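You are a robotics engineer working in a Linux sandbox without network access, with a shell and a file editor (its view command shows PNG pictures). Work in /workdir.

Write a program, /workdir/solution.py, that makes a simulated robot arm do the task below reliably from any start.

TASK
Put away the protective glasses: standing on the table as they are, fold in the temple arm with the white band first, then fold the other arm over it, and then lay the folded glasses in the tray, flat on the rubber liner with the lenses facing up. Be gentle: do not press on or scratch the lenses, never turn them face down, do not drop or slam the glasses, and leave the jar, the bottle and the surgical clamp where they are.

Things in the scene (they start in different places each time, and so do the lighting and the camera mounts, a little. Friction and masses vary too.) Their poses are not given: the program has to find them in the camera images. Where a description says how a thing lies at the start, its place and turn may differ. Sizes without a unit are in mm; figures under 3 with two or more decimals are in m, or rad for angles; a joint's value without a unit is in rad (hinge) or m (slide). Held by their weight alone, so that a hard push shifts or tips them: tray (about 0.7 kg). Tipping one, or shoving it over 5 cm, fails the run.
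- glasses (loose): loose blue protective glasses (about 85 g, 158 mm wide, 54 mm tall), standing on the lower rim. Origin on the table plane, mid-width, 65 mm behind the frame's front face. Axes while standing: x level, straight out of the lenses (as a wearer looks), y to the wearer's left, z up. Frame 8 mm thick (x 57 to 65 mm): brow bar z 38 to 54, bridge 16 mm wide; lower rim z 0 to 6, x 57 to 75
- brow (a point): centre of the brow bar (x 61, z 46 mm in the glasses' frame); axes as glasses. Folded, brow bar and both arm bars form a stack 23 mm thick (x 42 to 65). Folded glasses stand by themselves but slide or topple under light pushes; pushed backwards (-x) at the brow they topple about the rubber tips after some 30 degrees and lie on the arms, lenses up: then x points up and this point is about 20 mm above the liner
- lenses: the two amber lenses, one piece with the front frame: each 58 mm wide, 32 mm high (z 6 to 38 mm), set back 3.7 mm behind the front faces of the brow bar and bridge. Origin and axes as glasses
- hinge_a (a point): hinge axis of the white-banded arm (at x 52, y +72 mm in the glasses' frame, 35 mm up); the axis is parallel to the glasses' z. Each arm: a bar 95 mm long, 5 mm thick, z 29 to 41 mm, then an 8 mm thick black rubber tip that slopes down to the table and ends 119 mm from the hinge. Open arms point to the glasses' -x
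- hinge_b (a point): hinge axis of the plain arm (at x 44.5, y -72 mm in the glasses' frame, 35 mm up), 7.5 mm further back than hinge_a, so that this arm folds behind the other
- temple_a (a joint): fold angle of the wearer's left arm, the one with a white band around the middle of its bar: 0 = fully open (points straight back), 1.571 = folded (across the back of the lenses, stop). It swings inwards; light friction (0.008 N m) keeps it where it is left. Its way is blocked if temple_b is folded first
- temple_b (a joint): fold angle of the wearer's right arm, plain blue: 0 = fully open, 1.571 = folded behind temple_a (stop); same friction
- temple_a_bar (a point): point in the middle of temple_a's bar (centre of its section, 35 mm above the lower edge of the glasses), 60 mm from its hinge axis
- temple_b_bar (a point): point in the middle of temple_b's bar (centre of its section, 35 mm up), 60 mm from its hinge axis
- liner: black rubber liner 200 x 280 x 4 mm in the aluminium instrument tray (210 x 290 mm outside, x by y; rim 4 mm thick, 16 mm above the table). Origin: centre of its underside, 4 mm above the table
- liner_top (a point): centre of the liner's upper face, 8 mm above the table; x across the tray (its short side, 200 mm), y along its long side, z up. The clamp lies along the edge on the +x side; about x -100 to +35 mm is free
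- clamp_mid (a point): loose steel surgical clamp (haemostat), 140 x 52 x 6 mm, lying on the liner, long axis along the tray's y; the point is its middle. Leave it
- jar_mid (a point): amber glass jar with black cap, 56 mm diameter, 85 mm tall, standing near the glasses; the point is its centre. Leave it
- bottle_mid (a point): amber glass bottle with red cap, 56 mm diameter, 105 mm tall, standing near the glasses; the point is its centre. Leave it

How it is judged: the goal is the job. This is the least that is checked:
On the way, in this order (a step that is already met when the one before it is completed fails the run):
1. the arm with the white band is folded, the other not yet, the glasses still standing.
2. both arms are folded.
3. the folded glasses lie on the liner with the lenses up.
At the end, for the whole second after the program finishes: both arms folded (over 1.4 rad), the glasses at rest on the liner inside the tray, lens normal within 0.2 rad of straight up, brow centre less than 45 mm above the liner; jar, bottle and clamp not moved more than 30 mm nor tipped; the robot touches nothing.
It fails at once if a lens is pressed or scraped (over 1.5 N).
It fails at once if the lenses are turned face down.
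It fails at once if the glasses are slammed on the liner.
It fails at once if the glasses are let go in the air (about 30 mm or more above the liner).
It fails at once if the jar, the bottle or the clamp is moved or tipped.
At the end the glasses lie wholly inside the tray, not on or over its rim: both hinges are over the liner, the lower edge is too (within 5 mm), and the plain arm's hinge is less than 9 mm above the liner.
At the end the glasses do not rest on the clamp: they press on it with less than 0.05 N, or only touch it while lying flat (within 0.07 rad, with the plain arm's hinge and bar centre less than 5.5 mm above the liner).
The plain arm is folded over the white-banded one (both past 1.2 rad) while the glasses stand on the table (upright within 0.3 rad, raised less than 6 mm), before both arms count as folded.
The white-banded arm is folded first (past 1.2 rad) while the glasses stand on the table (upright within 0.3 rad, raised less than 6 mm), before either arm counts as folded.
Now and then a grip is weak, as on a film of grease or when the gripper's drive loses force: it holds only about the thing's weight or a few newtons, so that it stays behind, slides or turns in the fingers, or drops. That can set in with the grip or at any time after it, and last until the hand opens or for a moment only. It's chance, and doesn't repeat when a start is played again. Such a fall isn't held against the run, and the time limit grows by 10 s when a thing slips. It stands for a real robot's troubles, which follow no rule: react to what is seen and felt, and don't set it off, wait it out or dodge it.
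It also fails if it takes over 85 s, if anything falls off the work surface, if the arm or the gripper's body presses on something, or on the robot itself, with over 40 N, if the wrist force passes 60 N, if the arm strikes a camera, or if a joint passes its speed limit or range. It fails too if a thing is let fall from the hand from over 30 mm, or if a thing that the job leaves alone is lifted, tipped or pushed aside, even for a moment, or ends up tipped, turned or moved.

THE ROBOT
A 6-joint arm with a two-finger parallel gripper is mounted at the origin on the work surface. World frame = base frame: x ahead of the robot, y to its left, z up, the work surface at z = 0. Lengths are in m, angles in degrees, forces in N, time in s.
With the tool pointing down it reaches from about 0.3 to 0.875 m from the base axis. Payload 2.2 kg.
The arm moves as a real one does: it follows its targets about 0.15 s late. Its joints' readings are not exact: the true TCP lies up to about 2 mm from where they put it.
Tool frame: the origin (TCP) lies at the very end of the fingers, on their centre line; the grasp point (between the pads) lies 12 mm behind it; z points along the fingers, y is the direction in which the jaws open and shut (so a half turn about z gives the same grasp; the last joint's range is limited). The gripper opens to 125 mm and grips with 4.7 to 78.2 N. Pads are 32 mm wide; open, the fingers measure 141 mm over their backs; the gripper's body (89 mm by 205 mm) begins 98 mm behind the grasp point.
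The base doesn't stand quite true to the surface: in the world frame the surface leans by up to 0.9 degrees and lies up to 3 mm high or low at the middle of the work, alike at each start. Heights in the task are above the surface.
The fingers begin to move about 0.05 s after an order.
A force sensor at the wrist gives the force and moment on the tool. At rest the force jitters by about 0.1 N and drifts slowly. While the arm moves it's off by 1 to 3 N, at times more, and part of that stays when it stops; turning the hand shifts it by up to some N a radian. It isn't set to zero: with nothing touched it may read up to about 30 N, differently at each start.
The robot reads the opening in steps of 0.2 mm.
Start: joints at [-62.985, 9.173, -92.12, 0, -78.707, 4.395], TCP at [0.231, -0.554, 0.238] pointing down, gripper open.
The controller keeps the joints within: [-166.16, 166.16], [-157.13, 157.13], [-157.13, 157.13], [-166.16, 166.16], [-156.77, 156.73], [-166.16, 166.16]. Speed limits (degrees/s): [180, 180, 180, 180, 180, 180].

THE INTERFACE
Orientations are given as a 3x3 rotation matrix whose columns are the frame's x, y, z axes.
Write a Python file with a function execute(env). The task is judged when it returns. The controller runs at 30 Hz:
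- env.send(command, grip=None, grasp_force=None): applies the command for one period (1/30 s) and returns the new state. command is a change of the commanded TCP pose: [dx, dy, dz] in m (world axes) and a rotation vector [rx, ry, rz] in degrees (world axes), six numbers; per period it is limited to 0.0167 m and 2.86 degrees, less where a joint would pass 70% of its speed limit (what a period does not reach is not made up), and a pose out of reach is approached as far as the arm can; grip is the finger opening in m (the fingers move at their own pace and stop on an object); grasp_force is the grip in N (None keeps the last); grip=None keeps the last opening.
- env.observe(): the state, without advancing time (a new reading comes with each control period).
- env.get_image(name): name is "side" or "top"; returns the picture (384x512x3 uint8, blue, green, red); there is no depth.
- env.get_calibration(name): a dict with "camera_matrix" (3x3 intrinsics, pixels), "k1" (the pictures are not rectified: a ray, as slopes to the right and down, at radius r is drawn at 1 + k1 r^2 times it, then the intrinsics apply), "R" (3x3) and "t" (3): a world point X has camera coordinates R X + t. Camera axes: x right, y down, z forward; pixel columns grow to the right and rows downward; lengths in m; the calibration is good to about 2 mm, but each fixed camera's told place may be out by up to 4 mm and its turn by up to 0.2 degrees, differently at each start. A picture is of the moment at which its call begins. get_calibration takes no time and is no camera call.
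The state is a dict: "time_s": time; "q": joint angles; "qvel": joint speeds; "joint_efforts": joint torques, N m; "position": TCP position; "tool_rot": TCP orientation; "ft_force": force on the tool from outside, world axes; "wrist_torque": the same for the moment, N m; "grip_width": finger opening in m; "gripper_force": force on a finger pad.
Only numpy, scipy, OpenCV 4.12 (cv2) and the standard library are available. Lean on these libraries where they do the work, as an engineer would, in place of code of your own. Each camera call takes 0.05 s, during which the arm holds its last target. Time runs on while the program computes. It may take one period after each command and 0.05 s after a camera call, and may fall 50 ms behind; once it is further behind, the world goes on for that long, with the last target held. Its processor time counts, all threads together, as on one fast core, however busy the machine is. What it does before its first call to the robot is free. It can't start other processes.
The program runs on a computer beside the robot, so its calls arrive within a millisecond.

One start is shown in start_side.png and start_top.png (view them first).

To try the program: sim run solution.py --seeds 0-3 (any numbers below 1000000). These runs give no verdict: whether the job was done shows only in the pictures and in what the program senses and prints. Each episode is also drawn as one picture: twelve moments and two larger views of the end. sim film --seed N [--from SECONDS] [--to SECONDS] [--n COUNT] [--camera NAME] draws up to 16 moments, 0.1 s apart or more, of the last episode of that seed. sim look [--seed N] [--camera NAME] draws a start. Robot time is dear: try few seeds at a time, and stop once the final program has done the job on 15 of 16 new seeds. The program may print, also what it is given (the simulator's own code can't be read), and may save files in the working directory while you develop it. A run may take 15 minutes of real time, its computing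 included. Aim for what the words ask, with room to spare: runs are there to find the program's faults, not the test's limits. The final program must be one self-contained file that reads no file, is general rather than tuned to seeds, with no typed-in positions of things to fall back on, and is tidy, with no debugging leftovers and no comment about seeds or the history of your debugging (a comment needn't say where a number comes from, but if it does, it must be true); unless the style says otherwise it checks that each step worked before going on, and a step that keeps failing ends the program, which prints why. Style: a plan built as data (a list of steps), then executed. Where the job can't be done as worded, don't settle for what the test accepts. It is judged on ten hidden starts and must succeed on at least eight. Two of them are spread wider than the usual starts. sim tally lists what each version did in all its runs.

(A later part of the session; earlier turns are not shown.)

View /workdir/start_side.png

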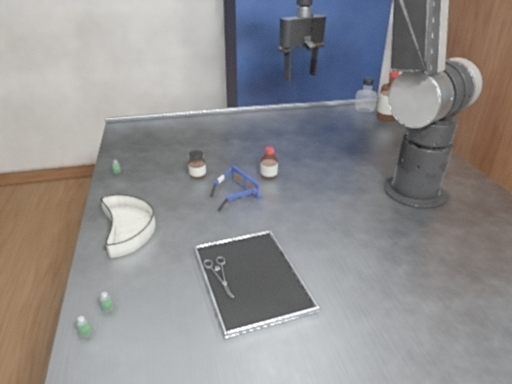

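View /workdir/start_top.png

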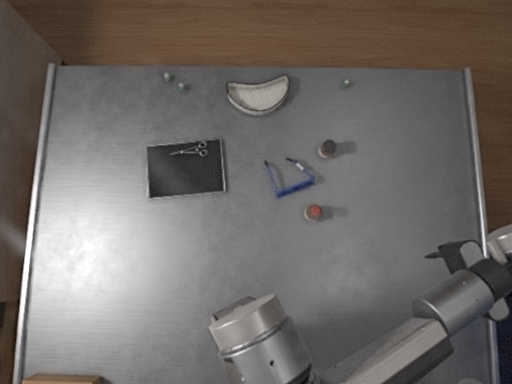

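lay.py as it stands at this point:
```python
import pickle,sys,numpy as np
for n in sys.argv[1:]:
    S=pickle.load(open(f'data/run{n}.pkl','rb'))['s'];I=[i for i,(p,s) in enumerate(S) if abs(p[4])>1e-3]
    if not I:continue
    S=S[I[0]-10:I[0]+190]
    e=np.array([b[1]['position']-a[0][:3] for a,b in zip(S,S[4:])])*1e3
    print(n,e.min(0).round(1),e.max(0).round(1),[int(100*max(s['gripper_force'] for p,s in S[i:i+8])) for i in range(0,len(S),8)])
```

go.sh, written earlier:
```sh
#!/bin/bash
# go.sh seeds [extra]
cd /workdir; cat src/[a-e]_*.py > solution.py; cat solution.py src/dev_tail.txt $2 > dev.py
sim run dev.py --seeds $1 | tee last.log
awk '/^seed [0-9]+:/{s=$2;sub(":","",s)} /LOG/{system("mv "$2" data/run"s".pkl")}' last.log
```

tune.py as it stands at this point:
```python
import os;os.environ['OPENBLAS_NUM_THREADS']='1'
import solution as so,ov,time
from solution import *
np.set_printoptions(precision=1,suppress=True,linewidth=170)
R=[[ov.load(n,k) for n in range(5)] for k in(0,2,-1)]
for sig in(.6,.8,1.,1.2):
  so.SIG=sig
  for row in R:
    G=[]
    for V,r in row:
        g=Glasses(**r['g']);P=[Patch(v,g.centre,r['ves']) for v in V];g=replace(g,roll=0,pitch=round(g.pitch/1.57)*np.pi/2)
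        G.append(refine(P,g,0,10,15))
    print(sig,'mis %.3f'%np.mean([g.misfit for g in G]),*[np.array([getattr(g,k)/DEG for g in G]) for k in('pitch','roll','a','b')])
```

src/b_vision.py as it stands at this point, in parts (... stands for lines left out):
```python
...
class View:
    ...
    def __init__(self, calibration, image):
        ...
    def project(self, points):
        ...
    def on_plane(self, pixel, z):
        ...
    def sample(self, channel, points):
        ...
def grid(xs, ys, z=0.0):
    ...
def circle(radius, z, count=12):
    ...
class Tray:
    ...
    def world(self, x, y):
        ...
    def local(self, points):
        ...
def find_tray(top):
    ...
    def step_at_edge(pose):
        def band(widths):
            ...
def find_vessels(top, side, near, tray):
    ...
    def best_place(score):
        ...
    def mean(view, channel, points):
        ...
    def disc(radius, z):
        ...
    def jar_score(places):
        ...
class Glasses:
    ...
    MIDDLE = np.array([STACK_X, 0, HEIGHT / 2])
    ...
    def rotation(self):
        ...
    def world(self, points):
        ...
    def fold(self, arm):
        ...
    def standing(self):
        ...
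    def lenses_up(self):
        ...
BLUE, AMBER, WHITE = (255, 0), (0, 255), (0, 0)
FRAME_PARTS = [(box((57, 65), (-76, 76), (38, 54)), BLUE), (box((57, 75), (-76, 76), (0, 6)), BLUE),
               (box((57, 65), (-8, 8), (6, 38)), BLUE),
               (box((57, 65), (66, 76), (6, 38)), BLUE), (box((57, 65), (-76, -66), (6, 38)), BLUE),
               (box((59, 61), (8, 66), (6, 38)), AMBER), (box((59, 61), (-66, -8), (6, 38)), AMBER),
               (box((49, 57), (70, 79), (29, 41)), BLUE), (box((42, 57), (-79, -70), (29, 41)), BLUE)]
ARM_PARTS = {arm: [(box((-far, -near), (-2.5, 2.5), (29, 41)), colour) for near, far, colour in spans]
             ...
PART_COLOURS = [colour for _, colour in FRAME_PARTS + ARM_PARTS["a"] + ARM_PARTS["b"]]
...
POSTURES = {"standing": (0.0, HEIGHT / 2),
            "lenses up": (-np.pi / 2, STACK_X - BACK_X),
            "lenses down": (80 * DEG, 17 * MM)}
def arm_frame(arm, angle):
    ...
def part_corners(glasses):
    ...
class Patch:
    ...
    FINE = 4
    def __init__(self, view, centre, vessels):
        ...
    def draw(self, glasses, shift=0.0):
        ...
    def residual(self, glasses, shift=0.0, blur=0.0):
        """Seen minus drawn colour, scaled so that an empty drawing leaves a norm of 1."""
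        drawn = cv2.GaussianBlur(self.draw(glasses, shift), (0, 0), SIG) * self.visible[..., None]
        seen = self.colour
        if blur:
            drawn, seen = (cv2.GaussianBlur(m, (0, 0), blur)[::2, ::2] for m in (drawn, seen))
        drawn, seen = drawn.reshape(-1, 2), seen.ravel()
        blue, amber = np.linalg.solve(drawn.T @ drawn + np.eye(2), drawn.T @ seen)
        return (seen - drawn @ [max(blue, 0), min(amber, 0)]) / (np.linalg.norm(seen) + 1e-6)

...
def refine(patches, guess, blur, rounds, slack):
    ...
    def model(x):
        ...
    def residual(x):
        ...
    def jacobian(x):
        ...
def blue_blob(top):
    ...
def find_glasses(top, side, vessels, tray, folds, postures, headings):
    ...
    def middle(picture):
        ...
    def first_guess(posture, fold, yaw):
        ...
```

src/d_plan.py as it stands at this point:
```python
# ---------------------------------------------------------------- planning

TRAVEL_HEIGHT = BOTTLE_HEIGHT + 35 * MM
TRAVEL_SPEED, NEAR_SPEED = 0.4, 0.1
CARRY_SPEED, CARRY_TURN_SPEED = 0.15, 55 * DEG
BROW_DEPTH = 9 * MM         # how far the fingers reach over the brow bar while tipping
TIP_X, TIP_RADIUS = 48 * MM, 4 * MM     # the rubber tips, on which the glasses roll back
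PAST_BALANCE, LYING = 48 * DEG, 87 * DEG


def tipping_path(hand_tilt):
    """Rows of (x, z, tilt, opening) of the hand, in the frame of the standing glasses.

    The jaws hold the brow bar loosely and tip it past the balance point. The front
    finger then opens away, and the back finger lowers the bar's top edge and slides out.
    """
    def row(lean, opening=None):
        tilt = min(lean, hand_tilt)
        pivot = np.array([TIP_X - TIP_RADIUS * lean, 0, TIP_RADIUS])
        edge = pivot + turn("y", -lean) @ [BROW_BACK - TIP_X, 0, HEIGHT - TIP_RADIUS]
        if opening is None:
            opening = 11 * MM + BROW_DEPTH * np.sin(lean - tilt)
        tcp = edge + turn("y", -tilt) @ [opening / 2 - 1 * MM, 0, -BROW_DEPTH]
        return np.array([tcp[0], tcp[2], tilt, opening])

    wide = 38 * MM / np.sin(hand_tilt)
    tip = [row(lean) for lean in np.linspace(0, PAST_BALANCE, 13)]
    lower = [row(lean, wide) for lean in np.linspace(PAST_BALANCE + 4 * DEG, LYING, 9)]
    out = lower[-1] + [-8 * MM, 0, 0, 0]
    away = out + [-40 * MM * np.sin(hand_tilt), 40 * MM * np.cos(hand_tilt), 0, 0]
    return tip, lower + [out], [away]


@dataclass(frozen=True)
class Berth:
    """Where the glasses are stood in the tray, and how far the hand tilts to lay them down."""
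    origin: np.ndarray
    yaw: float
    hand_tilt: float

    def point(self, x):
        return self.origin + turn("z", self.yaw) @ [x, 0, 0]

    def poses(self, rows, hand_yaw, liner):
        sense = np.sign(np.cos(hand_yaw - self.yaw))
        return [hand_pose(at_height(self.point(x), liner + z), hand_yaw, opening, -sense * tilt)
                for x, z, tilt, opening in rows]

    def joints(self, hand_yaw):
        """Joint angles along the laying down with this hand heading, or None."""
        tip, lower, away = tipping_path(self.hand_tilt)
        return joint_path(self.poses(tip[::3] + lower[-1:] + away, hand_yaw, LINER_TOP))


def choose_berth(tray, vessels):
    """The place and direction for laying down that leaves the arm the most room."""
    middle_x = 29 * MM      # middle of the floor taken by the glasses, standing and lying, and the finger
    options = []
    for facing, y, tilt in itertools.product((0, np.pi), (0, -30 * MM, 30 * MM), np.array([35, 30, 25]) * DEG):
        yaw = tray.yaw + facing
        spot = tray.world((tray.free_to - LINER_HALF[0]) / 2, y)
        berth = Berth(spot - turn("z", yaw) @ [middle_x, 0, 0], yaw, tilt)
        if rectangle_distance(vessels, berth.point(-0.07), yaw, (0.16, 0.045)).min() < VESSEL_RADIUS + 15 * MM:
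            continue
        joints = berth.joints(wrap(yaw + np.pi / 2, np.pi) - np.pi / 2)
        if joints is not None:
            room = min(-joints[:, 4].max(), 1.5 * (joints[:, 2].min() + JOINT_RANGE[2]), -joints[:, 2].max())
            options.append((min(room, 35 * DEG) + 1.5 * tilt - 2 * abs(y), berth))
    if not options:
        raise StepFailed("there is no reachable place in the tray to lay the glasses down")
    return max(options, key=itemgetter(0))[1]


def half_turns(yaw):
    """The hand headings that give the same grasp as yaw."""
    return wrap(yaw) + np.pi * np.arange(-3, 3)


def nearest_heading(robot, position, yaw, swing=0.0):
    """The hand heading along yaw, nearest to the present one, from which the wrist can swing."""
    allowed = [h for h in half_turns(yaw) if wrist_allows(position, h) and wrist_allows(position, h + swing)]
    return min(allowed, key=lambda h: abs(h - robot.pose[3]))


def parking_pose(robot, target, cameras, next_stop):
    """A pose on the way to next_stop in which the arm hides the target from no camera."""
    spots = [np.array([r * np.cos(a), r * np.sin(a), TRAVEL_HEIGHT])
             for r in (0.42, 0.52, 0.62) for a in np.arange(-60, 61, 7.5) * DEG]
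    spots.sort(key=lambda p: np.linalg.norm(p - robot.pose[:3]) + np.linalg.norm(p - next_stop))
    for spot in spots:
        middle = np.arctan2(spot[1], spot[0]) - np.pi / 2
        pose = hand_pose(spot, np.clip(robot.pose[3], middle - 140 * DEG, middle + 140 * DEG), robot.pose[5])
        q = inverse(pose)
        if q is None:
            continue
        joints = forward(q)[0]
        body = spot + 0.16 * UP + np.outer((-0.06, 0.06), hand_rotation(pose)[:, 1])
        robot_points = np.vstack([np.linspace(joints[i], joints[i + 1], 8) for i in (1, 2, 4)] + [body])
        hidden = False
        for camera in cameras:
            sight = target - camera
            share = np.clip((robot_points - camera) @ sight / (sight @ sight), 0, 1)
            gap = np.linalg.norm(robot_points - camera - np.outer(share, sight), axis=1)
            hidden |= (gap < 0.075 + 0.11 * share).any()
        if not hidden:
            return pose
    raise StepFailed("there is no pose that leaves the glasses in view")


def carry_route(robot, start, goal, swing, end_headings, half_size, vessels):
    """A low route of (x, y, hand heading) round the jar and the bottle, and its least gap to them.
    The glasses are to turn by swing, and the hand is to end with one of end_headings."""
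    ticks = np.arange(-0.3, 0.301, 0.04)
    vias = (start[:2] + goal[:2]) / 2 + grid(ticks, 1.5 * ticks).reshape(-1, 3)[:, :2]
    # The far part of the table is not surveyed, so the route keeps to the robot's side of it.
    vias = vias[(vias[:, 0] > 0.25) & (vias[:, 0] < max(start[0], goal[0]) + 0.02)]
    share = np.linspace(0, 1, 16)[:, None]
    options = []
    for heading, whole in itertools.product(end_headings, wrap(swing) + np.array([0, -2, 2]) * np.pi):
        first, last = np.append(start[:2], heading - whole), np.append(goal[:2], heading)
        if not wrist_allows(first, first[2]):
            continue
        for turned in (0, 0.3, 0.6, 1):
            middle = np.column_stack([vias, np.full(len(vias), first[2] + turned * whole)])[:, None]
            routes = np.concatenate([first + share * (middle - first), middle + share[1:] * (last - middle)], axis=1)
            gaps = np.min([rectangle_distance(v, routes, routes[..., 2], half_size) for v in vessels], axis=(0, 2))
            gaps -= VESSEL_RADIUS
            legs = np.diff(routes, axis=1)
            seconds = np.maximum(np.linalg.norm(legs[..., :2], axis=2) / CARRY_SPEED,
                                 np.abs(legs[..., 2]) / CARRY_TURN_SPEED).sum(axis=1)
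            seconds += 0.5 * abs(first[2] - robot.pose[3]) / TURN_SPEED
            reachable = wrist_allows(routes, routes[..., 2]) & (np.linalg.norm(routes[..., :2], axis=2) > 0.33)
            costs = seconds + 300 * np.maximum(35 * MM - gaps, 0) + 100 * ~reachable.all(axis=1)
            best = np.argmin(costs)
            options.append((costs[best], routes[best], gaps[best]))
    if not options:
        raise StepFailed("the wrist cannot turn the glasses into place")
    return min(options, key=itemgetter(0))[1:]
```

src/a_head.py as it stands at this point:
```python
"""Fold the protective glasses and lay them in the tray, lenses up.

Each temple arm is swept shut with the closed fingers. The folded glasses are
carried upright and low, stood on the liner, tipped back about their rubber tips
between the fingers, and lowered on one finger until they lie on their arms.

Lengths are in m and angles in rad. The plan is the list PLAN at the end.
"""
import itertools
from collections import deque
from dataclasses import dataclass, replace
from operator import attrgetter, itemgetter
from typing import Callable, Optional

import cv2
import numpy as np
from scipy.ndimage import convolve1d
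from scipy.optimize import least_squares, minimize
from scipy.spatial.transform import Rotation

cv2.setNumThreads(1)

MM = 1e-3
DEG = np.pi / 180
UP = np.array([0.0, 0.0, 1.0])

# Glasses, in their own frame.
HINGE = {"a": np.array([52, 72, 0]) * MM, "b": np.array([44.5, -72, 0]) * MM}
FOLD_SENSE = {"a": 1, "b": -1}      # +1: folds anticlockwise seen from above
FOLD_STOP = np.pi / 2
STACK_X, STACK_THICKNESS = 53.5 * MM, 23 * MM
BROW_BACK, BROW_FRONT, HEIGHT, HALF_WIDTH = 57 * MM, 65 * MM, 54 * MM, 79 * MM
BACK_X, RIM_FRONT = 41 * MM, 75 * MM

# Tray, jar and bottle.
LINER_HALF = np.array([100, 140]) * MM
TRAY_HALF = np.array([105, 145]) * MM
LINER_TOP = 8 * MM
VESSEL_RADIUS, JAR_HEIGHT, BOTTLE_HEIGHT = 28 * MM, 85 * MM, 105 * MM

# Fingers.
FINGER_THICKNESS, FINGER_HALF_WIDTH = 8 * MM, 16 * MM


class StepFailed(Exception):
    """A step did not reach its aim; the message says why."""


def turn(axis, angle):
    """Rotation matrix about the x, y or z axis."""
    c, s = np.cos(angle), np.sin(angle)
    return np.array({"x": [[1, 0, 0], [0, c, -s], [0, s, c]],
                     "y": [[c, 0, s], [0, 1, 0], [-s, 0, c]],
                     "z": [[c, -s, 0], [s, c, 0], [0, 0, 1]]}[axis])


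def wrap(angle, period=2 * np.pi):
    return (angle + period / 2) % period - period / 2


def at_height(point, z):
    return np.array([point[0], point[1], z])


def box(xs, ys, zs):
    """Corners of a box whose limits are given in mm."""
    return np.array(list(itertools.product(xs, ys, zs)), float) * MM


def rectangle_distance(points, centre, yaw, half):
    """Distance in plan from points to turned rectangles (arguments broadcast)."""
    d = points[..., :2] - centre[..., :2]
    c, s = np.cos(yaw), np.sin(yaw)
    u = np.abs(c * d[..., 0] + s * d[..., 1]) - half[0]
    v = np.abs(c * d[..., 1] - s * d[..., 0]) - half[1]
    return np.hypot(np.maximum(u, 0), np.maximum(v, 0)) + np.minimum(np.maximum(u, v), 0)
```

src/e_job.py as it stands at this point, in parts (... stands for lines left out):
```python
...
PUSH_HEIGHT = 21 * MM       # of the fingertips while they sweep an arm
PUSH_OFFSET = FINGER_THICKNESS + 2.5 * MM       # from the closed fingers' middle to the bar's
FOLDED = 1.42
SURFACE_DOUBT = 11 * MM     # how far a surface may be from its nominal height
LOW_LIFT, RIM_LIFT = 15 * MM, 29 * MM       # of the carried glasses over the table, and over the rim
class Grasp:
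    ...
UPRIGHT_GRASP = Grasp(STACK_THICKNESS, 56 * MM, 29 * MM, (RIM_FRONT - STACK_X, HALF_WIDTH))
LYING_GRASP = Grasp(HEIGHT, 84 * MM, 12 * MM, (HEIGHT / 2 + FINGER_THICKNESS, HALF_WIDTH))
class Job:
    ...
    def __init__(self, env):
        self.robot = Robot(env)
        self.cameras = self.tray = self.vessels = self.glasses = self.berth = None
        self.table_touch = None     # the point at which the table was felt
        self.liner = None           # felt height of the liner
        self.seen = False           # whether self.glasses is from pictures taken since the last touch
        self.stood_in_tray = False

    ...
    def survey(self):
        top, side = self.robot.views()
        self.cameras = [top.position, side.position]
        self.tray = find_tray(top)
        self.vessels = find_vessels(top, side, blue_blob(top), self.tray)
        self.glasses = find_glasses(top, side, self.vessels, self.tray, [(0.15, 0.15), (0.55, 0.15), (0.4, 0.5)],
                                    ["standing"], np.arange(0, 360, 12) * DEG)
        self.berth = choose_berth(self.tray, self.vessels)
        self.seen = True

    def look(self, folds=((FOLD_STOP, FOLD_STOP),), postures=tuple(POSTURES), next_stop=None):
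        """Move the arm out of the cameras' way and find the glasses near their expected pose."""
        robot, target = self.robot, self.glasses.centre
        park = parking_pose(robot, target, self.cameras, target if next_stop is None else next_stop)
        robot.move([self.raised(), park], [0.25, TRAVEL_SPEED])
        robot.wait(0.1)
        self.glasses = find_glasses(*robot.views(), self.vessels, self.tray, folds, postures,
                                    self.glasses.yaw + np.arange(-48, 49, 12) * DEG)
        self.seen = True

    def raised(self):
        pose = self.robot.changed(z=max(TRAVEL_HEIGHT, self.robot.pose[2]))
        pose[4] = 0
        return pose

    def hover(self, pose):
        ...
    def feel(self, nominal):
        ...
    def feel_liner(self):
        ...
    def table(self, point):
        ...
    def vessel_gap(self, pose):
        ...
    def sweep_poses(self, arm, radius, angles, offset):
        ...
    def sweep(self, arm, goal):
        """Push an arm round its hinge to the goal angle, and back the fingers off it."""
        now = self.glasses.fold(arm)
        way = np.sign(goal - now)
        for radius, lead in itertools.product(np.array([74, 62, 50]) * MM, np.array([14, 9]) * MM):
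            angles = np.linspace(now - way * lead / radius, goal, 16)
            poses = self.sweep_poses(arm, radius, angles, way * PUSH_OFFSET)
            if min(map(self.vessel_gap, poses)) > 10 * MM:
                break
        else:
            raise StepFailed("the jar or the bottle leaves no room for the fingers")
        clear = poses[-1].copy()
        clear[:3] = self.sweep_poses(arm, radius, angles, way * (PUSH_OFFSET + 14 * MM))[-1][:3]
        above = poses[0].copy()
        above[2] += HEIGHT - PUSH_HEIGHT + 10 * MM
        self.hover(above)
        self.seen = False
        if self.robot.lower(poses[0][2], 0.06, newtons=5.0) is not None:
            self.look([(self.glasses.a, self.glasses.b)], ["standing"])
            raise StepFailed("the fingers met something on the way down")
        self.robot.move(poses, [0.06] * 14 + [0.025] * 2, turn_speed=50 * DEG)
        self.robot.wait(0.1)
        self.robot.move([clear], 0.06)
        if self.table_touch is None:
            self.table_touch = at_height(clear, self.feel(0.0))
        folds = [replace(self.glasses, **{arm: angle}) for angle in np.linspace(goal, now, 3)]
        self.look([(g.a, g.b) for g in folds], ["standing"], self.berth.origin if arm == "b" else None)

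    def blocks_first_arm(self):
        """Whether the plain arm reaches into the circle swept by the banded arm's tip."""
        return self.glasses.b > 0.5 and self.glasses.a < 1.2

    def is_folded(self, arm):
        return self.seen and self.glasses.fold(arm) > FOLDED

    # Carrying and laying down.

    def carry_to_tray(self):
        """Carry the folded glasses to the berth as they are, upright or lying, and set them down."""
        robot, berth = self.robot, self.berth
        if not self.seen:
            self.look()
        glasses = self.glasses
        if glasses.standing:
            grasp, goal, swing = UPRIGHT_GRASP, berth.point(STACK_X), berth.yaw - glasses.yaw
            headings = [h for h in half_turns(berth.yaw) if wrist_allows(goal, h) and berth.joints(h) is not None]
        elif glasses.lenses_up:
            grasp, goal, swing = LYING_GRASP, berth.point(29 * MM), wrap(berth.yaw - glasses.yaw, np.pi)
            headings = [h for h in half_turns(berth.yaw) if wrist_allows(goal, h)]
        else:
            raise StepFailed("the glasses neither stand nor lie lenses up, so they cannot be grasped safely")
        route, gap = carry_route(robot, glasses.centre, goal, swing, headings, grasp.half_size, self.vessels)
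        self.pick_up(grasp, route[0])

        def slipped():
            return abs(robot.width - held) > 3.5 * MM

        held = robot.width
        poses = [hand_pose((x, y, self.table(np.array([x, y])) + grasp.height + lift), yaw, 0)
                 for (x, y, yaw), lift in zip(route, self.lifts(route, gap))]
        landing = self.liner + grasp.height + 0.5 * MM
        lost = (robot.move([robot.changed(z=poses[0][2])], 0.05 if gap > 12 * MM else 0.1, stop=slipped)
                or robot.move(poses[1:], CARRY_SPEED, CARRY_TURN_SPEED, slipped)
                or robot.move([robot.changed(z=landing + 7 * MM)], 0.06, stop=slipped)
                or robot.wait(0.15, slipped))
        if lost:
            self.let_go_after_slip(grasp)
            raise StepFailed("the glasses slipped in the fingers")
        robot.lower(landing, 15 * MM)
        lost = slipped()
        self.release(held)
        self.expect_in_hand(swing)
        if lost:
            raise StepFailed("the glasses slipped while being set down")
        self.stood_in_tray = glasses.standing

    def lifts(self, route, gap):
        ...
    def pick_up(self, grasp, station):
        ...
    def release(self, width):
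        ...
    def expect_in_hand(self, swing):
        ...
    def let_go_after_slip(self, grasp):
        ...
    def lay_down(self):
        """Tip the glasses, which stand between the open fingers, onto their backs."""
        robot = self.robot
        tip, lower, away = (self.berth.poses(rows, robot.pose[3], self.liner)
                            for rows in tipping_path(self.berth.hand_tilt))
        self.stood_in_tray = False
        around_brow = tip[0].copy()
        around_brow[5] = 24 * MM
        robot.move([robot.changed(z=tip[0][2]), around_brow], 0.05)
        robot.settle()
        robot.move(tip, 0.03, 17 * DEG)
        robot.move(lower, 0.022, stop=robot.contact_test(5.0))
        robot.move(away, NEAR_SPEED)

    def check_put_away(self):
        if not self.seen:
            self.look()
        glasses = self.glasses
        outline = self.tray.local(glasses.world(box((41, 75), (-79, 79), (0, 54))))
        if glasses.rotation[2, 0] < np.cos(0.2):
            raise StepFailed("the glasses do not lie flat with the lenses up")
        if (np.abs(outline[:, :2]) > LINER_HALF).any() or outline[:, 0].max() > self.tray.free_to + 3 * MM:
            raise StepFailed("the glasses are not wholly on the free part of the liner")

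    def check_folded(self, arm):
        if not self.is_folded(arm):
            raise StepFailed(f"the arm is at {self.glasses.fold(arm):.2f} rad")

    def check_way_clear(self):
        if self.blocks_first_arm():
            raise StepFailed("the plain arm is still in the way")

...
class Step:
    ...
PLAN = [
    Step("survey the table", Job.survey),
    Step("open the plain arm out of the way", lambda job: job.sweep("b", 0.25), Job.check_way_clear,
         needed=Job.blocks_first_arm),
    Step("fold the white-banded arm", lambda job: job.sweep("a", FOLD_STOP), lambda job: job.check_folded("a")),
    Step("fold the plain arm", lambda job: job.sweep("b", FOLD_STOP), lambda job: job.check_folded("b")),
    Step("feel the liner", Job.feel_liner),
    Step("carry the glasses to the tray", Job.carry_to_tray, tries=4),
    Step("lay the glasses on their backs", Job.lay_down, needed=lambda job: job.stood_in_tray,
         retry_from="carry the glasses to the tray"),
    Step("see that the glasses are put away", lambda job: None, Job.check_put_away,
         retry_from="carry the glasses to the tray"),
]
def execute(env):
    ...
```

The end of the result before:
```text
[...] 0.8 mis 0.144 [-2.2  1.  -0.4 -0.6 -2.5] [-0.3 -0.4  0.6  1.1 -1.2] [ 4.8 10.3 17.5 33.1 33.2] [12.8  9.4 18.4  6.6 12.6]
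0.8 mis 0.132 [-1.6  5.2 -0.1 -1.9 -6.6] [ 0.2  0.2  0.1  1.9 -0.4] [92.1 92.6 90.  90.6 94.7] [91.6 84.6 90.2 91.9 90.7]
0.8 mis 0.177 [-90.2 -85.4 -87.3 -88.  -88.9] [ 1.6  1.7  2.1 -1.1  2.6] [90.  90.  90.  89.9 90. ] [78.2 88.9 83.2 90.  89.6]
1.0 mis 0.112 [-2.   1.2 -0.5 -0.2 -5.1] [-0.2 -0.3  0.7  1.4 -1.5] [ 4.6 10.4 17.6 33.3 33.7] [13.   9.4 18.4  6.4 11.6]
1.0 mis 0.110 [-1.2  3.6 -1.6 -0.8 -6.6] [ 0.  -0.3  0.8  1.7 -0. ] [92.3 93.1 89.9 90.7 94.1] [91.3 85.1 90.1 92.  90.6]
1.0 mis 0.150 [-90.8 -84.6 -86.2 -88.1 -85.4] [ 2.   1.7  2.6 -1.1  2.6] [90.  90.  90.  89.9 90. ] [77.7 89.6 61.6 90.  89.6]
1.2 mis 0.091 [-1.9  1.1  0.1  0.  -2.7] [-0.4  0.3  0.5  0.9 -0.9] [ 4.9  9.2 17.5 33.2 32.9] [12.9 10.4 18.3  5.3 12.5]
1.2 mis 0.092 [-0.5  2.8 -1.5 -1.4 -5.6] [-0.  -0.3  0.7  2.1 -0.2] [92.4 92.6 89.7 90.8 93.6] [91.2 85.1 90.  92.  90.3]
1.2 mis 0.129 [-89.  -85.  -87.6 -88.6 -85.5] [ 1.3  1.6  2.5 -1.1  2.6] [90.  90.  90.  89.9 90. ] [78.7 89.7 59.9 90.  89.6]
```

```bash
cd /workdir; sed -i 's/for sig in(.6,.8,1.,1.2)/for sig in(1.3,1.45,1.6,1.8)/' tune.py; python3 tune.py
```

```text
1.3 mis 0.081 [-1.8  1.3 -0.1  0.1 -2.2] [-0.3 -0.   0.7  1.  -1. ] [ 4.8 10.  17.4 33.3 33.4] [13.   9.7 18.5  5.3 12.5]
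1.3 mis 0.085 [-0.5  4.  -1.6  0.3 -6. ] [ 0.   0.7  0.8  1.8 -0.1] [92.5 92.3 89.7 90.7 93.8] [91.1 84.8 89.9 91.9 90.4]
1.3 mis 0.120 [-89.  -85.8 -85.4 -88.2 -85.8] [ 1.3  1.5  2.5 -1.   2.3] [90.  90.  90.  89.9 90. ] [78.6 89.7 64.1 90.  88.8]
1.45 mis 0.070 [-1.6  1.1 -0.1  0.2 -0.9] [-0.3  0.2  0.5  1.2 -1. ] [ 4.6  9.6 17.4 33.4 32.8] [13.1 10.1 18.3  6.  13. ]
1.45 mis 0.076 [-0.   3.2 -1.9  0.6 -5.8] [0.3 0.3 1.  2.7 0. ] [92.  92.  89.1 90.5 93.7] [90.8 85.2 89.9 91.9 90.4]
1.45 mis 0.108 [-88.9 -84.9 -86.9 -88.5 -87.4] [ 1.2  1.5  2.2 -1.1  2.2] [90.  90.  90.  89.9 90. ] [80.2 89.7 65.9 90.  89.6]
1.6 mis 0.063 [-1.5  1.4  0.4  0.5 -0.4] [-0.4  0.1  0.6  1.1 -1.1] [ 4.5  9.6 17.6 33.5 32.7] [13.1 10.1 18.1  5.4 13.2]
1.6 mis 0.069 [ 0.   2.9 -1.7  2.1 -5.8] [ 0.4 -0.1  0.9  2.4 -0.1] [91.7 91.7 89.5 90.2 93.1] [90.7 85.1 89.9 91.7 90.4]
1.6 mis 0.100 [-89.9 -85.3 -86.9 -88.5 -89.4] [ 1.2  1.5  1.3 -0.9  1.9] [90.  90.  90.  89.9 90. ] [79.6 89.7 65.3 90.  89.6]
1.8 mis 0.057 [-1.5  1.4  0.5  0.6 -0.7] [-0.3  0.   0.6  1.3 -1.1] [ 4.2  9.9 17.7 33.6 32.6] [13.3 10.  18.2  5.3 13.1]
1.8 mis 0.062 [ 0.7  3.2 -2.5  2.2 -5.3] [ 0.6  0.7  1.2  1.5 -0.4] [91.3 89.8 88.9 90.6 93.5] [90.5 86.4 90.4 91.7 90.5]
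1.8 mis 0.091 [-89.4 -86.4 -89.  -87.9 -90.2] [ 1.1  1.4  1.3 -0.9  1.6] [90.  90.  90.  89.9 90. ] [78.8 89.8 66.2 90.  89.6]
```

```bash
cd /workdir; python3 - <<'E'
def sub(f,*pairs):
    s=open(f).read()
    for a,b in pairs:
        assert a in s,a
        s=s.replace(a,b)
    open(f,'w').write(s)
sub('src/b_vision.py',("\nSIG=0.8\n","\n"),("(0, 0), SIG)","(0, 0), self.COLOUR_BLUR)"),("    FINE = 4\n","    FINE = 4                # drawing cells per pixel\n    COLOUR_BLUR = 1.8       # of the cameras, in pixels\n"))
sub('src/d_plan.py',("tilt = min(lean, hand_tilt)","tilt = hand_tilt * np.sin(np.pi / 2 * min(lean / PAST_BALANCE, 1))"),("np.sin(lean - tilt)","abs(np.sin(lean - tilt))"),("np.linspace(0, PAST_BALANCE, 13)","np.linspace(0, PAST_BALANCE, 16)"))
sub('src/a_head.py',("from typing import Callable, Optional","from typing import Callable"),("# Fingers.\n","# Gripper.\nBODY_HALF = (103 * MM, 45 * MM)\n"))
s=open('src/e_job.py').read()
i=s.index('    def look(');j=s.index('    def raised')
s=s[:i]+'''    def disturb(self, folds=((FOLD_STOP, FOLD_STOP),), postures=tuple(POSTURES)):
        """Note that the glasses are about to be touched, and how they may be found afterwards."""
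        self.expected = (folds, postures)

    def look(self):
        """Move the arm out of the cameras' way and find the glasses near their expected pose."""
        robot, target = self.robot, self.glasses.centre
        liner_is_next = self.liner is None and self.is_folded("a")
        park = parking_pose(robot, target, self.cameras, self.berth.origin if liner_is_next else target)
        robot.move([self.raised(), park], [0.25, TRAVEL_SPEED])
        robot.wait(0.1)
        self.glasses = find_glasses(*robot.views(), self.vessels, self.tray, *self.expected,
                                    self.glasses.yaw + np.arange(-48, 49, 12) * DEG)
        self.expected = None

'''+s[j:]
i=s.index('        clear = poses[-1].copy()');j=s.index('    # Carrying and laying')
s=s[:i]+'''        above = poses[0].copy()
        above[2] += HEIGHT - PUSH_HEIGHT + 10 * MM
        self.hover(above)
        outcomes = [replace(self.glasses, **{arm: angle}) for angle in np.linspace(goal, now, 3)]
        self.disturb([(g.a, g.b) for g in outcomes], ["standing"])
        if self.robot.lower(poses[0][2], 0.06, newtons=5.0) is not None:
            raise StepFailed("the fingers met something on the way down")
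        self.robot.move(poses, [0.06] * 14 + [0.025] * 2, turn_speed=50 * DEG)
        self.robot.wait(0.1)

        clear = poses[-1].copy()
        feel_table = self.table_touch is None and goal == FOLD_STOP
        for back in np.array([14, 30, 45, 60]) * MM:
            clear[:3] = self.sweep_poses(arm, radius, angles, way * (PUSH_OFFSET + back))[-1][:3]
            # With the fingertips on the table, the gripper's body is barely above the bottle's cap.
            if not feel_table or rectangle_distance(self.vessels[1], clear, clear[3], BODY_HALF) > 22 * MM:
                break
        self.robot.move([clear], 0.06)
        if feel_table:
            self.table_touch = at_height(clear, self.feel(0.0))

    def is_folded(self, arm):
        return self.glasses.fold(arm) > FOLDED

    def first_arm_to_fold(self):
        return self.glasses.standing and not self.is_folded("a") and self.glasses.b < 1.2

    def second_arm_to_fold(self):
        return self.glasses.standing and not self.is_folded("b")

    def first_arm_blocked(self):
        """Whether the plain arm reaches into the circle swept by the banded arm's tip."""
        return self.first_arm_to_fold() and self.glasses.b > 0.5

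    def check_folded(self, arm):
        self.look()
        if not self.is_folded(arm):
            raise StepFailed(f"the arm is only at {self.glasses.fold(arm):.2f} rad")

    def check_way_clear(self):
        self.look()
        if self.first_arm_blocked():
            raise StepFailed("the plain arm is still in the way")

'''+s[j:]
i=s.index('''
    def check_folded(self, arm):
        if not''')
s=s[:i]+'''

@dataclass(frozen=True)
class Step:
    name: str
    action: Callable[[Job], None]       # raises StepFailed if what it feels or sees is wrong
    check: Callable[[Job], None] = lambda job: None
    needed: Callable[[Job], bool] = lambda job: True
    tries: int = 3


PLAN = [
    Step("survey the table", Job.survey, needed=lambda job: job.berth is None),
    Step("find the glasses again", Job.look, needed=lambda job: job.expected is not None),
    Step("open the plain arm out of the way", lambda job: job.sweep("b", 0.25), Job.check_way_clear,
         needed=Job.first_arm_blocked),
    Step("fold the white-banded arm", lambda job: job.sweep("a", FOLD_STOP), lambda job: job.check_folded("a"),
         needed=Job.first_arm_to_fold),
    Step("fold the plain arm", lambda job: job.sweep("b", FOLD_STOP), lambda job: job.check_folded("b"),
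         needed=Job.second_arm_to_fold),
    Step("feel the liner", Job.feel_liner, needed=lambda job: job.liner is None),
    Step("carry the glasses to the tray", Job.carry_to_tray, tries=4),
    Step("lay the glasses on their backs", Job.lay_down, needed=lambda job: job.glasses.standing),
    Step("see that the glasses are put away", Job.look, Job.check_put_away),
]


def execute(env):
    """Run the plan. After a failure it is run again from the top, skipping what is not needed."""
    job, failures = Job(env), Counter()
    while True:
        try:
            for step in PLAN:
                if step.needed(job):
                    step.action(job)
                    step.check(job)
                    print(f"{env.observe()['time_s']:5.1f} s  done: {step.name}")
            return
        except StepFailed as reason:
            print(f"{env.observe()['time_s']:5.1f} s  failed to {step.name}: {reason}")
            failures[step.name] += 1
            if failures[step.name] >= step.tries:
                print(f"Giving up after {step.tries} tries to {step.name}.")
                return
'''
open('src/e_job.py','w').write(s)
sub('src/e_job.py',
('''        self.seen = False           # whether self.glasses is from pictures taken since the last touch
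        self.stood_in_tray = False
''','''        self.expected = None        # folds and postures to look for, once the glasses have been touched
'''),("        self.seen = True\n",""),("        if not self.seen:\n            self.look()\n",""),
("        self.stood_in_tray = glasses.standing\n",""),("        self.stood_in_tray = False\n",""),("self.seen = False","self.disturb()"),
("0.03, 17 * DEG","0.02, 20 * DEG"))
sub('src/a_head.py',("import deque","import Counter, deque"))
E
./go.sh 5-12; python3 lay.py 5 6 7 8 9 10 11 12
```

```text
seed 5: ran (51.29 s, 1.32 s of it while the program computed)
  peaks (forces smoothed over 0.04 s; joint_speed as a share of its limit): {'wrist_N': 5.92, 'joint_speed': 0.38}
  printed:
       see [536.9 -72.2  27.2] ypr [121.9  -0.1   0.1] ab 0.15 0.31 mis 0.06 tray [ 178. -346.] ves [-22. 169. 117.  19.]
      0.7 s  done: survey the table
       touch t=9.8 [552. -93.] 2.1 aim -11.0
       see [537.  -71.1  26.9] ypr [122.1  -0.1   0.1] ab 1.58 0.30 mis 0.04 tray [ 178. -345.] ves [-22. 170. 116.  19.]
     11.8 s  done: fold the white-banded arm
       see [536.3 -70.4  26.7] ypr [121.7  -0.2   0.2] ab 1.55 1.58 mis 0.04 tray [ 177. -344.] ves [-25. 169. 115.  20.]
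     20.9 s  done: fold the plain arm
       touch t=24.6 [401. 315.] 4.2 aim -3.0
     24.6 s  done: feel the liner
       route [[0.54, -0.07, -1.02], [0.32, -0.09, -1.02], [0.39, 0.32, -0.23]] gap 9
       grip t=30.1 22.3 14.0 berth 167 35
     40.3 s  done: carry the glasses to the tray
     48.0 s  done: lay the glasses on their backs
       see [421.1 311.1  17.2] ypr [170.9 -90.6   1.6] ab 1.57 1.57 mis 0.02 tray [-21.   1.] ves [-62. 488. -84. 285.]
     49.9 s  done: see that the glasses are put away
    LOG /workdir/data/r1799221592_13972.pkl
seed 6: ran (52.08 s, 1.32 s of it while the program computed)
  peaks (forces smoothed over 0.04 s; joint_speed as a share of its limit): {'wrist_N': 6.3, 'joint_speed': 0.44}
  printed:
       see [442.7 396.7  20.3] ypr [229.8  -0.2   0.3] ab 0.10 0.05 mis 0.03 tray [-163.  608.] ves [111.  35. -24. 163.]
      0.7 s  done: survey the table
       touch t=11.8 [458. 418.] -4.2 aim -11.0
       see [439.4 396.5  19.7] ypr [230.2  -0.3   0.2] ab 1.57 0.07 mis 0.05 tray [-166.  607.] ves [109.  37. -25. 166.]
     13.8 s  done: fold the white-banded arm
       see [438.5 394.3  20.1] ypr [230.   -0.1   0.4] ab 1.59 1.59 mis 0.06 tray [-167.  605.] ves [107.  37. -28. 165.]
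     23.0 s  done: fold the plain arm
       touch t=26.8 [ 514. -219.] 11.3 aim -3.0
     26.8 s  done: feel the liner
       route [[0.44, 0.39, -2.27], [0.49, 0.36, -3.22], [0.5, -0.22, -3.22]] gap 36
       grip t=32.8 22.3 14.0 berth 175 35
     41.2 s  done: carry the glasses to the tray
     48.8 s  done: lay the glasses on their backs
       see [ 531.4 -221.3   23.3] ypr [179.4 -87.2   2.2] ab 1.57 0.98 mis 0.14 tray [-24.  -1.] ves [ 139. -509.  -46. -532.]
     50.8 s  done: see that the glasses are put away
    LOG /workdir/data/r1799221593_13969.pkl
seed 7: ran (50.06 s, 1.23 s of it while the program computed)
  peaks (forces smoothed over 0.04 s; joint_speed as a share of its limit): {'wrist_N': 5.11, 'joint_speed': 0.55}
  printed:
       see [ 620.6 -128.5   27.8] ypr [31.  -0.3 -0.7] ab 0.10 0.21 mis 0.06 tray [  12. -396.] ves [-69. 164. 120.  15.]
      0.7 s  done: survey the table
       touch t=10.0 [ 599. -144.] 3.2 aim -11.0
       see [ 623.1 -126.9   28.3] ypr [31.5 -0.1 -0.4] ab 1.63 0.20 mis 0.05 tray [  14. -395.] ves [-70. 164. 117.  14.]
     12.1 s  done: fold the white-banded arm
       see [ 624.7 -125.3   28.4] ypr [31.4 -0.3 -0.4] ab 1.63 1.57 mis 0.04 tray [  16. -394.] ves [-73. 164. 115.  14.]
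     21.4 s  done: fold the plain arm
       touch t=25.5 [503. 254.] 5.8 aim -3.0
     25.5 s  done: feel the liner
       route [[0.62, -0.13, -2.59], [0.58, 0.03, -2.59], [0.49, 0.25, 0.16]] gap 39
       grip t=30.9 22.3 14.0 berth 189 35
     38.4 s  done: carry the glasses to the tray
     46.6 s  done: lay the glasses on their backs
       see [521.4 256.4  17.5] ypr [193.3 -90.3   2.1] ab 1.57 1.57 mis 0.03 tray [-24.  -0.] ves [ 107.  262. -117.  346.]
     48.7 s  done: see that the glasses are put away
    LOG /workdir/data/r1799221590_13971.pkl
seed 8: ran (50.72 s, 1.28 s of it while the program computed)
  peaks (forces smoothed over 0.04 s; joint_speed as a share of its limit): {'wrist_N': 6.1, 'joint_speed': 0.55}
  printed:
       see [548.4 288.8  27.2] ypr [67.1 -0.2  0. ] ab 0.12 0.11 mis 0.07 tray [-34. 522.] ves [-97. 163. 113.  13.]
      0.7 s  done: survey the table
       touch t=11.2 [540. 264.] -1.9 aim -11.0
       see [548.7 289.4  27.3] ypr [67.1 -0.5 -0.1] ab 1.60 0.12 mis 0.07 tray [-34. 523.] ves [-97. 163. 112.  13.]
     13.2 s  done: fold the white-banded arm
       see [548.  289.5  26.8] ypr [66.5 -0.4 -0.3] ab 1.61 1.53 mis 0.07 tray [-35. 523.] ves [-99. 162. 112.  13.]
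     23.0 s  done: fold the plain arm
       touch t=26.5 [ 506. -232.] 11.3 aim -3.0
     26.5 s  done: feel the liner
       route [[0.55, 0.29, -1.98], [0.54, 0.18, -1.98], [0.49, -0.23, -0.07]] gap 63
       grip t=32.3 22.1 14.0 berth 176 35
     39.3 s  done: carry the glasses to the tray
     47.5 s  done: lay the glasses on their backs
       see [ 522.9 -234.4   26.6] ypr [179.4 -86.1   1.4] ab 1.57 1.23 mis 0.14 tray [-25.  -2.] ves [ 167. -496.  -51. -633.]
     49.4 s  done: see that the glasses are put away
    LOG /workdir/data/r1799221595_13970.pkl
seed 9: ran (48.17 s, 1.2 s of it while the program computed)
  peaks (forces smoothed over 0.04 s; joint_speed as a share of its limit): {'wrist_N': 5.4, 'joint_speed': 0.49}
  printed:
       see [ 527.5 -227.7   21.9] ypr [57.1 -0.4 -0.2] ab 0.47 0.32 mis 0.05 tray [-137. -504.] ves [120. -12. -37. 166.]
      0.7 s  done: survey the table
       touch t=8.9 [ 515. -251.] 3.7 aim -11.0
       see [ 531.2 -223.4   22.1] ypr [56.3 -0.3 -0. ] ab 1.58 0.31 mis 0.05 tray [-133. -500.] ves [115. -10. -45. 166.]
     10.8 s  done: fold the white-banded arm
       see [ 533.5 -219.    22.3] ypr [56.8 -0.4 -0.4] ab 1.57 1.61 mis 0.05 tray [-130. -497.] ves [110. -11. -48. 166.]
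     19.4 s  done: fold the plain arm
       touch t=23.6 [518. 285.] 5.6 aim -3.0
     23.6 s  done: feel the liner
       route [[0.53, -0.22, -2.15], [0.42, -0.06, -2.15], [0.5, 0.28, 0.21]] gap 29
       grip t=29.3 22.3 14.0 berth 192 35
     36.6 s  done: carry the glasses to the tray
     44.8 s  done: lay the glasses on their backs
       see [538.1 294.5  14.6] ypr [195.8 -90.5   1.3] ab 1.57 1.57 mis 0.03 tray [-20.   5.] ves [ 54. 429. 290. 399.]
     46.8 s  done: see that the glasses are put away
    LOG /workdir/data/r1799221637_16529.pkl
seed 10: ran (26.87 s, 1.07 s of it while the program computed)
  peaks (forces smoothed over 0.04 s; joint_speed as a share of its limit): {'wrist_N': 6.75, 'joint_speed': 0.49}
  printed:
       see [526.3 218.5  21.2] ypr [271.9   0.    0. ] ab 0.54 0.10 mis 0.06 tray [ 49. 571.] ves [122. -43. -43. 157.]
      0.7 s  done: survey the table
       touch t=10.7 [523. 244.] -1.9 aim -11.0
       see [525.2 219.4  21.9] ypr [272.6  -0.1   0.3] ab 1.59 0.09 mis 0.06 tray [ 48. 572.] ves [123. -44. -40. 159.]
     12.8 s  done: fold the white-banded arm
       see [525.6 219.8  22.1] ypr [273.4   0.2   0.3] ab 1.60 1.57 mis 0.07 tray [ 49. 572.] ves [122. -46. -38. 159.]
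     22.3 s  done: fold the plain arm
       touch t=25.5 [ 553. -356.] 13.3 aim -3.0
     25.5 s  done: feel the liner
     25.5 s  failed to carry the glasses to the tray: the wrist cannot turn the glasses into place
     25.5 s  failed to carry the glasses to the tray: the wrist cannot turn the glasses into place
     25.5 s  failed to carry the glasses to the tray: the wrist cannot turn the glasses into place
     25.5 s  failed to carry the glasses to the tray: the wrist cannot turn the glasses into place
    Giving up after 4 tries to carry the glasses to the tray.
    LOG /workdir/data/r1799221616_17007.pkl
seed 11: ran (51.78 s, 1.48 s of it while the program computed)
  peaks (forces smoothed over 0.04 s; joint_speed as a share of its limit): {'wrist_N': 6.49, 'joint_speed': 0.55}
  printed:
       see [530.4 371.5  20.6] ypr [98.1 -0.2 -0.4] ab 0.11 0.20 mis 0.07 tray [  3. 613.] ves [119.  36. -79. 164.]
      0.8 s  done: survey the table
       touch t=11.5 [536. 346.] -2.8 aim -11.0
       see [530.9 372.2  21. ] ypr [97.9 -0.3 -0. ] ab 1.64 0.19 mis 0.06 tray [  3. 614.] ves [118.  37. -81. 164.]
     13.7 s  done: fold the white-banded arm
       see [530.8 373.1  21.9] ypr [98.3 -0.3 -0.2] ab 1.63 1.57 mis 0.07 tray [  3. 615.] ves [117.  37. -80. 164.]
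     23.3 s  done: fold the plain arm
       touch t=27.2 [ 375. -223.] 9.9 aim -3.0
     27.2 s  done: feel the liner
       route [[0.53, 0.37, -1.43], [0.51, 0.17, -0.18], [0.36, -0.22, -0.18]] gap 37
       grip t=33.3 22.1 14.0 berth 170 35
     40.9 s  done: carry the glasses to the tray
     48.6 s  done: lay the glasses on their backs
       see [ 394.  -225.8   20.4] ypr [173.6 -90.2   1.1] ab 1.57 1.08 mis 0.09 tray [-23.   1.] ves [  -4. -715.   69. -491.]
     50.4 s  done: see that the glasses are put away
    LOG /workdir/data/r1799221643_17124.pkl
seed 12: ran (49.43 s, 1.29 s of it while the program computed)
  peaks (forces smoothed over 0.04 s; joint_speed as a share of its limit): {'wrist_N': 5.61, 'joint_speed': 0.37}
  printed:
       see [ 587.9 -193.8   31.2] ypr [306.7   0.2   0.4] ab 0.57 0.33 mis 0.07 tray [ 236. -499.] ves [-85. 156. 122. -26.]
      0.7 s  done: survey the table
       touch t=9.3 [ 571. -174.] 3.2 aim -11.0
       see [ 588.6 -194.1   30.7] ypr [306.1   0.1   0.2] ab 1.58 0.31 mis 0.07 tray [ 236. -499.] ves [-87. 155. 122. -25.]
     11.3 s  done: fold the white-banded arm
       see [ 590.4 -192.9   30.7] ypr [304.7   0.4   0.1] ab 1.63 1.59 mis 0.06 tray [ 238. -497.] ves [-91. 150. 122. -24.]
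     20.3 s  done: fold the plain arm
       touch t=24.9 [409. 348.] 3.9 aim -3.0
     24.9 s  done: feel the liner
       route [[0.59, -0.19, -0.97], [0.51, -0.07, -0.97], [0.39, 0.35, -3.33]] gap 40
       grip t=30.8 22.3 13.9 berth 169 35
     38.2 s  done: carry the glasses to the tray
     45.8 s  done: lay the glasses on their backs
       see [429.7 352.   20.1] ypr [173.3 -89.6   1.2] ab 1.57 1.57 mis 0.02 tray [-22.   8.] ves [-276.  354. -286.  630.]
     48.1 s  done: see that the glasses are put away
    LOG /workdir/data/r1799221641_17226.pkl
seed 5 drawn, picture: /workdir/pics/film_26_5.png
seed 6 drawn, picture: /workdir/pics/film_26_6.png
seed 7 drawn, picture: /workdir/pics/film_26_7.png
seed 8 drawn, picture: /workdir/pics/film_26_8.png
seed 9 drawn, picture: /workdir/pics/film_26_9.png
seed 10 drawn, picture: /workdir/pics/film_26_10.png
seed 11 drawn, picture: /workdir/pics/film_26_11.png
seed 12 drawn, picture: /workdir/pics/film_26_12.png
8 run
5 [-3.  -0.8 -0.8] [1.2 0.7 0.9] [0, 0, 14, 6, 4, 2, 1, 3, 4, 6, 7, 10, 11, 11, 11, 10, 10, 11, 11, 11, 14, 8, 0, 0, 0]
6 [-2.4 -1.3 -0.8] [0.8 0.8 2.4] [0, 0, 9, 7, 4, 4, 2, 5, 5, 6, 8, 12, 13, 12, 12, 12, 11, 13, 14, 14, 18, 3, 0, 0, 0]
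7 [-1.2 -0.9 -1. ] [1.7 1.  2.5] [0, 0, 9, 7, 3, 2, 1, 3, 4, 6, 7, 10, 10, 11, 11, 10, 11, 11, 12, 9, 11, 6, 0, 0, 0]
8 [-1.2 -0.9 -1.1] [2.4 0.9 2.4] [0, 0, 7, 7, 4, 3, 2, 6, 4, 6, 8, 11, 12, 12, 12, 11, 10, 12, 13, 12, 15, 3, 0, 0, 0]
9 [-1.1 -1.  -1. ] [1.3 0.9 2.6] [0, 0, 10, 10, 5, 4, 3, 0, 6, 7, 8, 13, 14, 15, 15, 13, 14, 14, 15, 11, 11, 0, 0, 0, 0]
11 [-2.8 -0.6 -1. ] [0.9 0.7 1.7] [0, 0, 15, 8, 6, 4, 2, 4, 5, 7, 8, 11, 13, 13, 12, 11, 11, 13, 13, 13, 17, 9, 0, 0, 0]
12 [-2.2 -0.9 -1. ] [1.2 0.7 1.1] [0, 0, 9, 8, 5, 4, 3, 3, 5, 7, 8, 13, 14, 14, 14, 13, 13, 14, 14, 13, 15, 1, 0, 0, 0]
```

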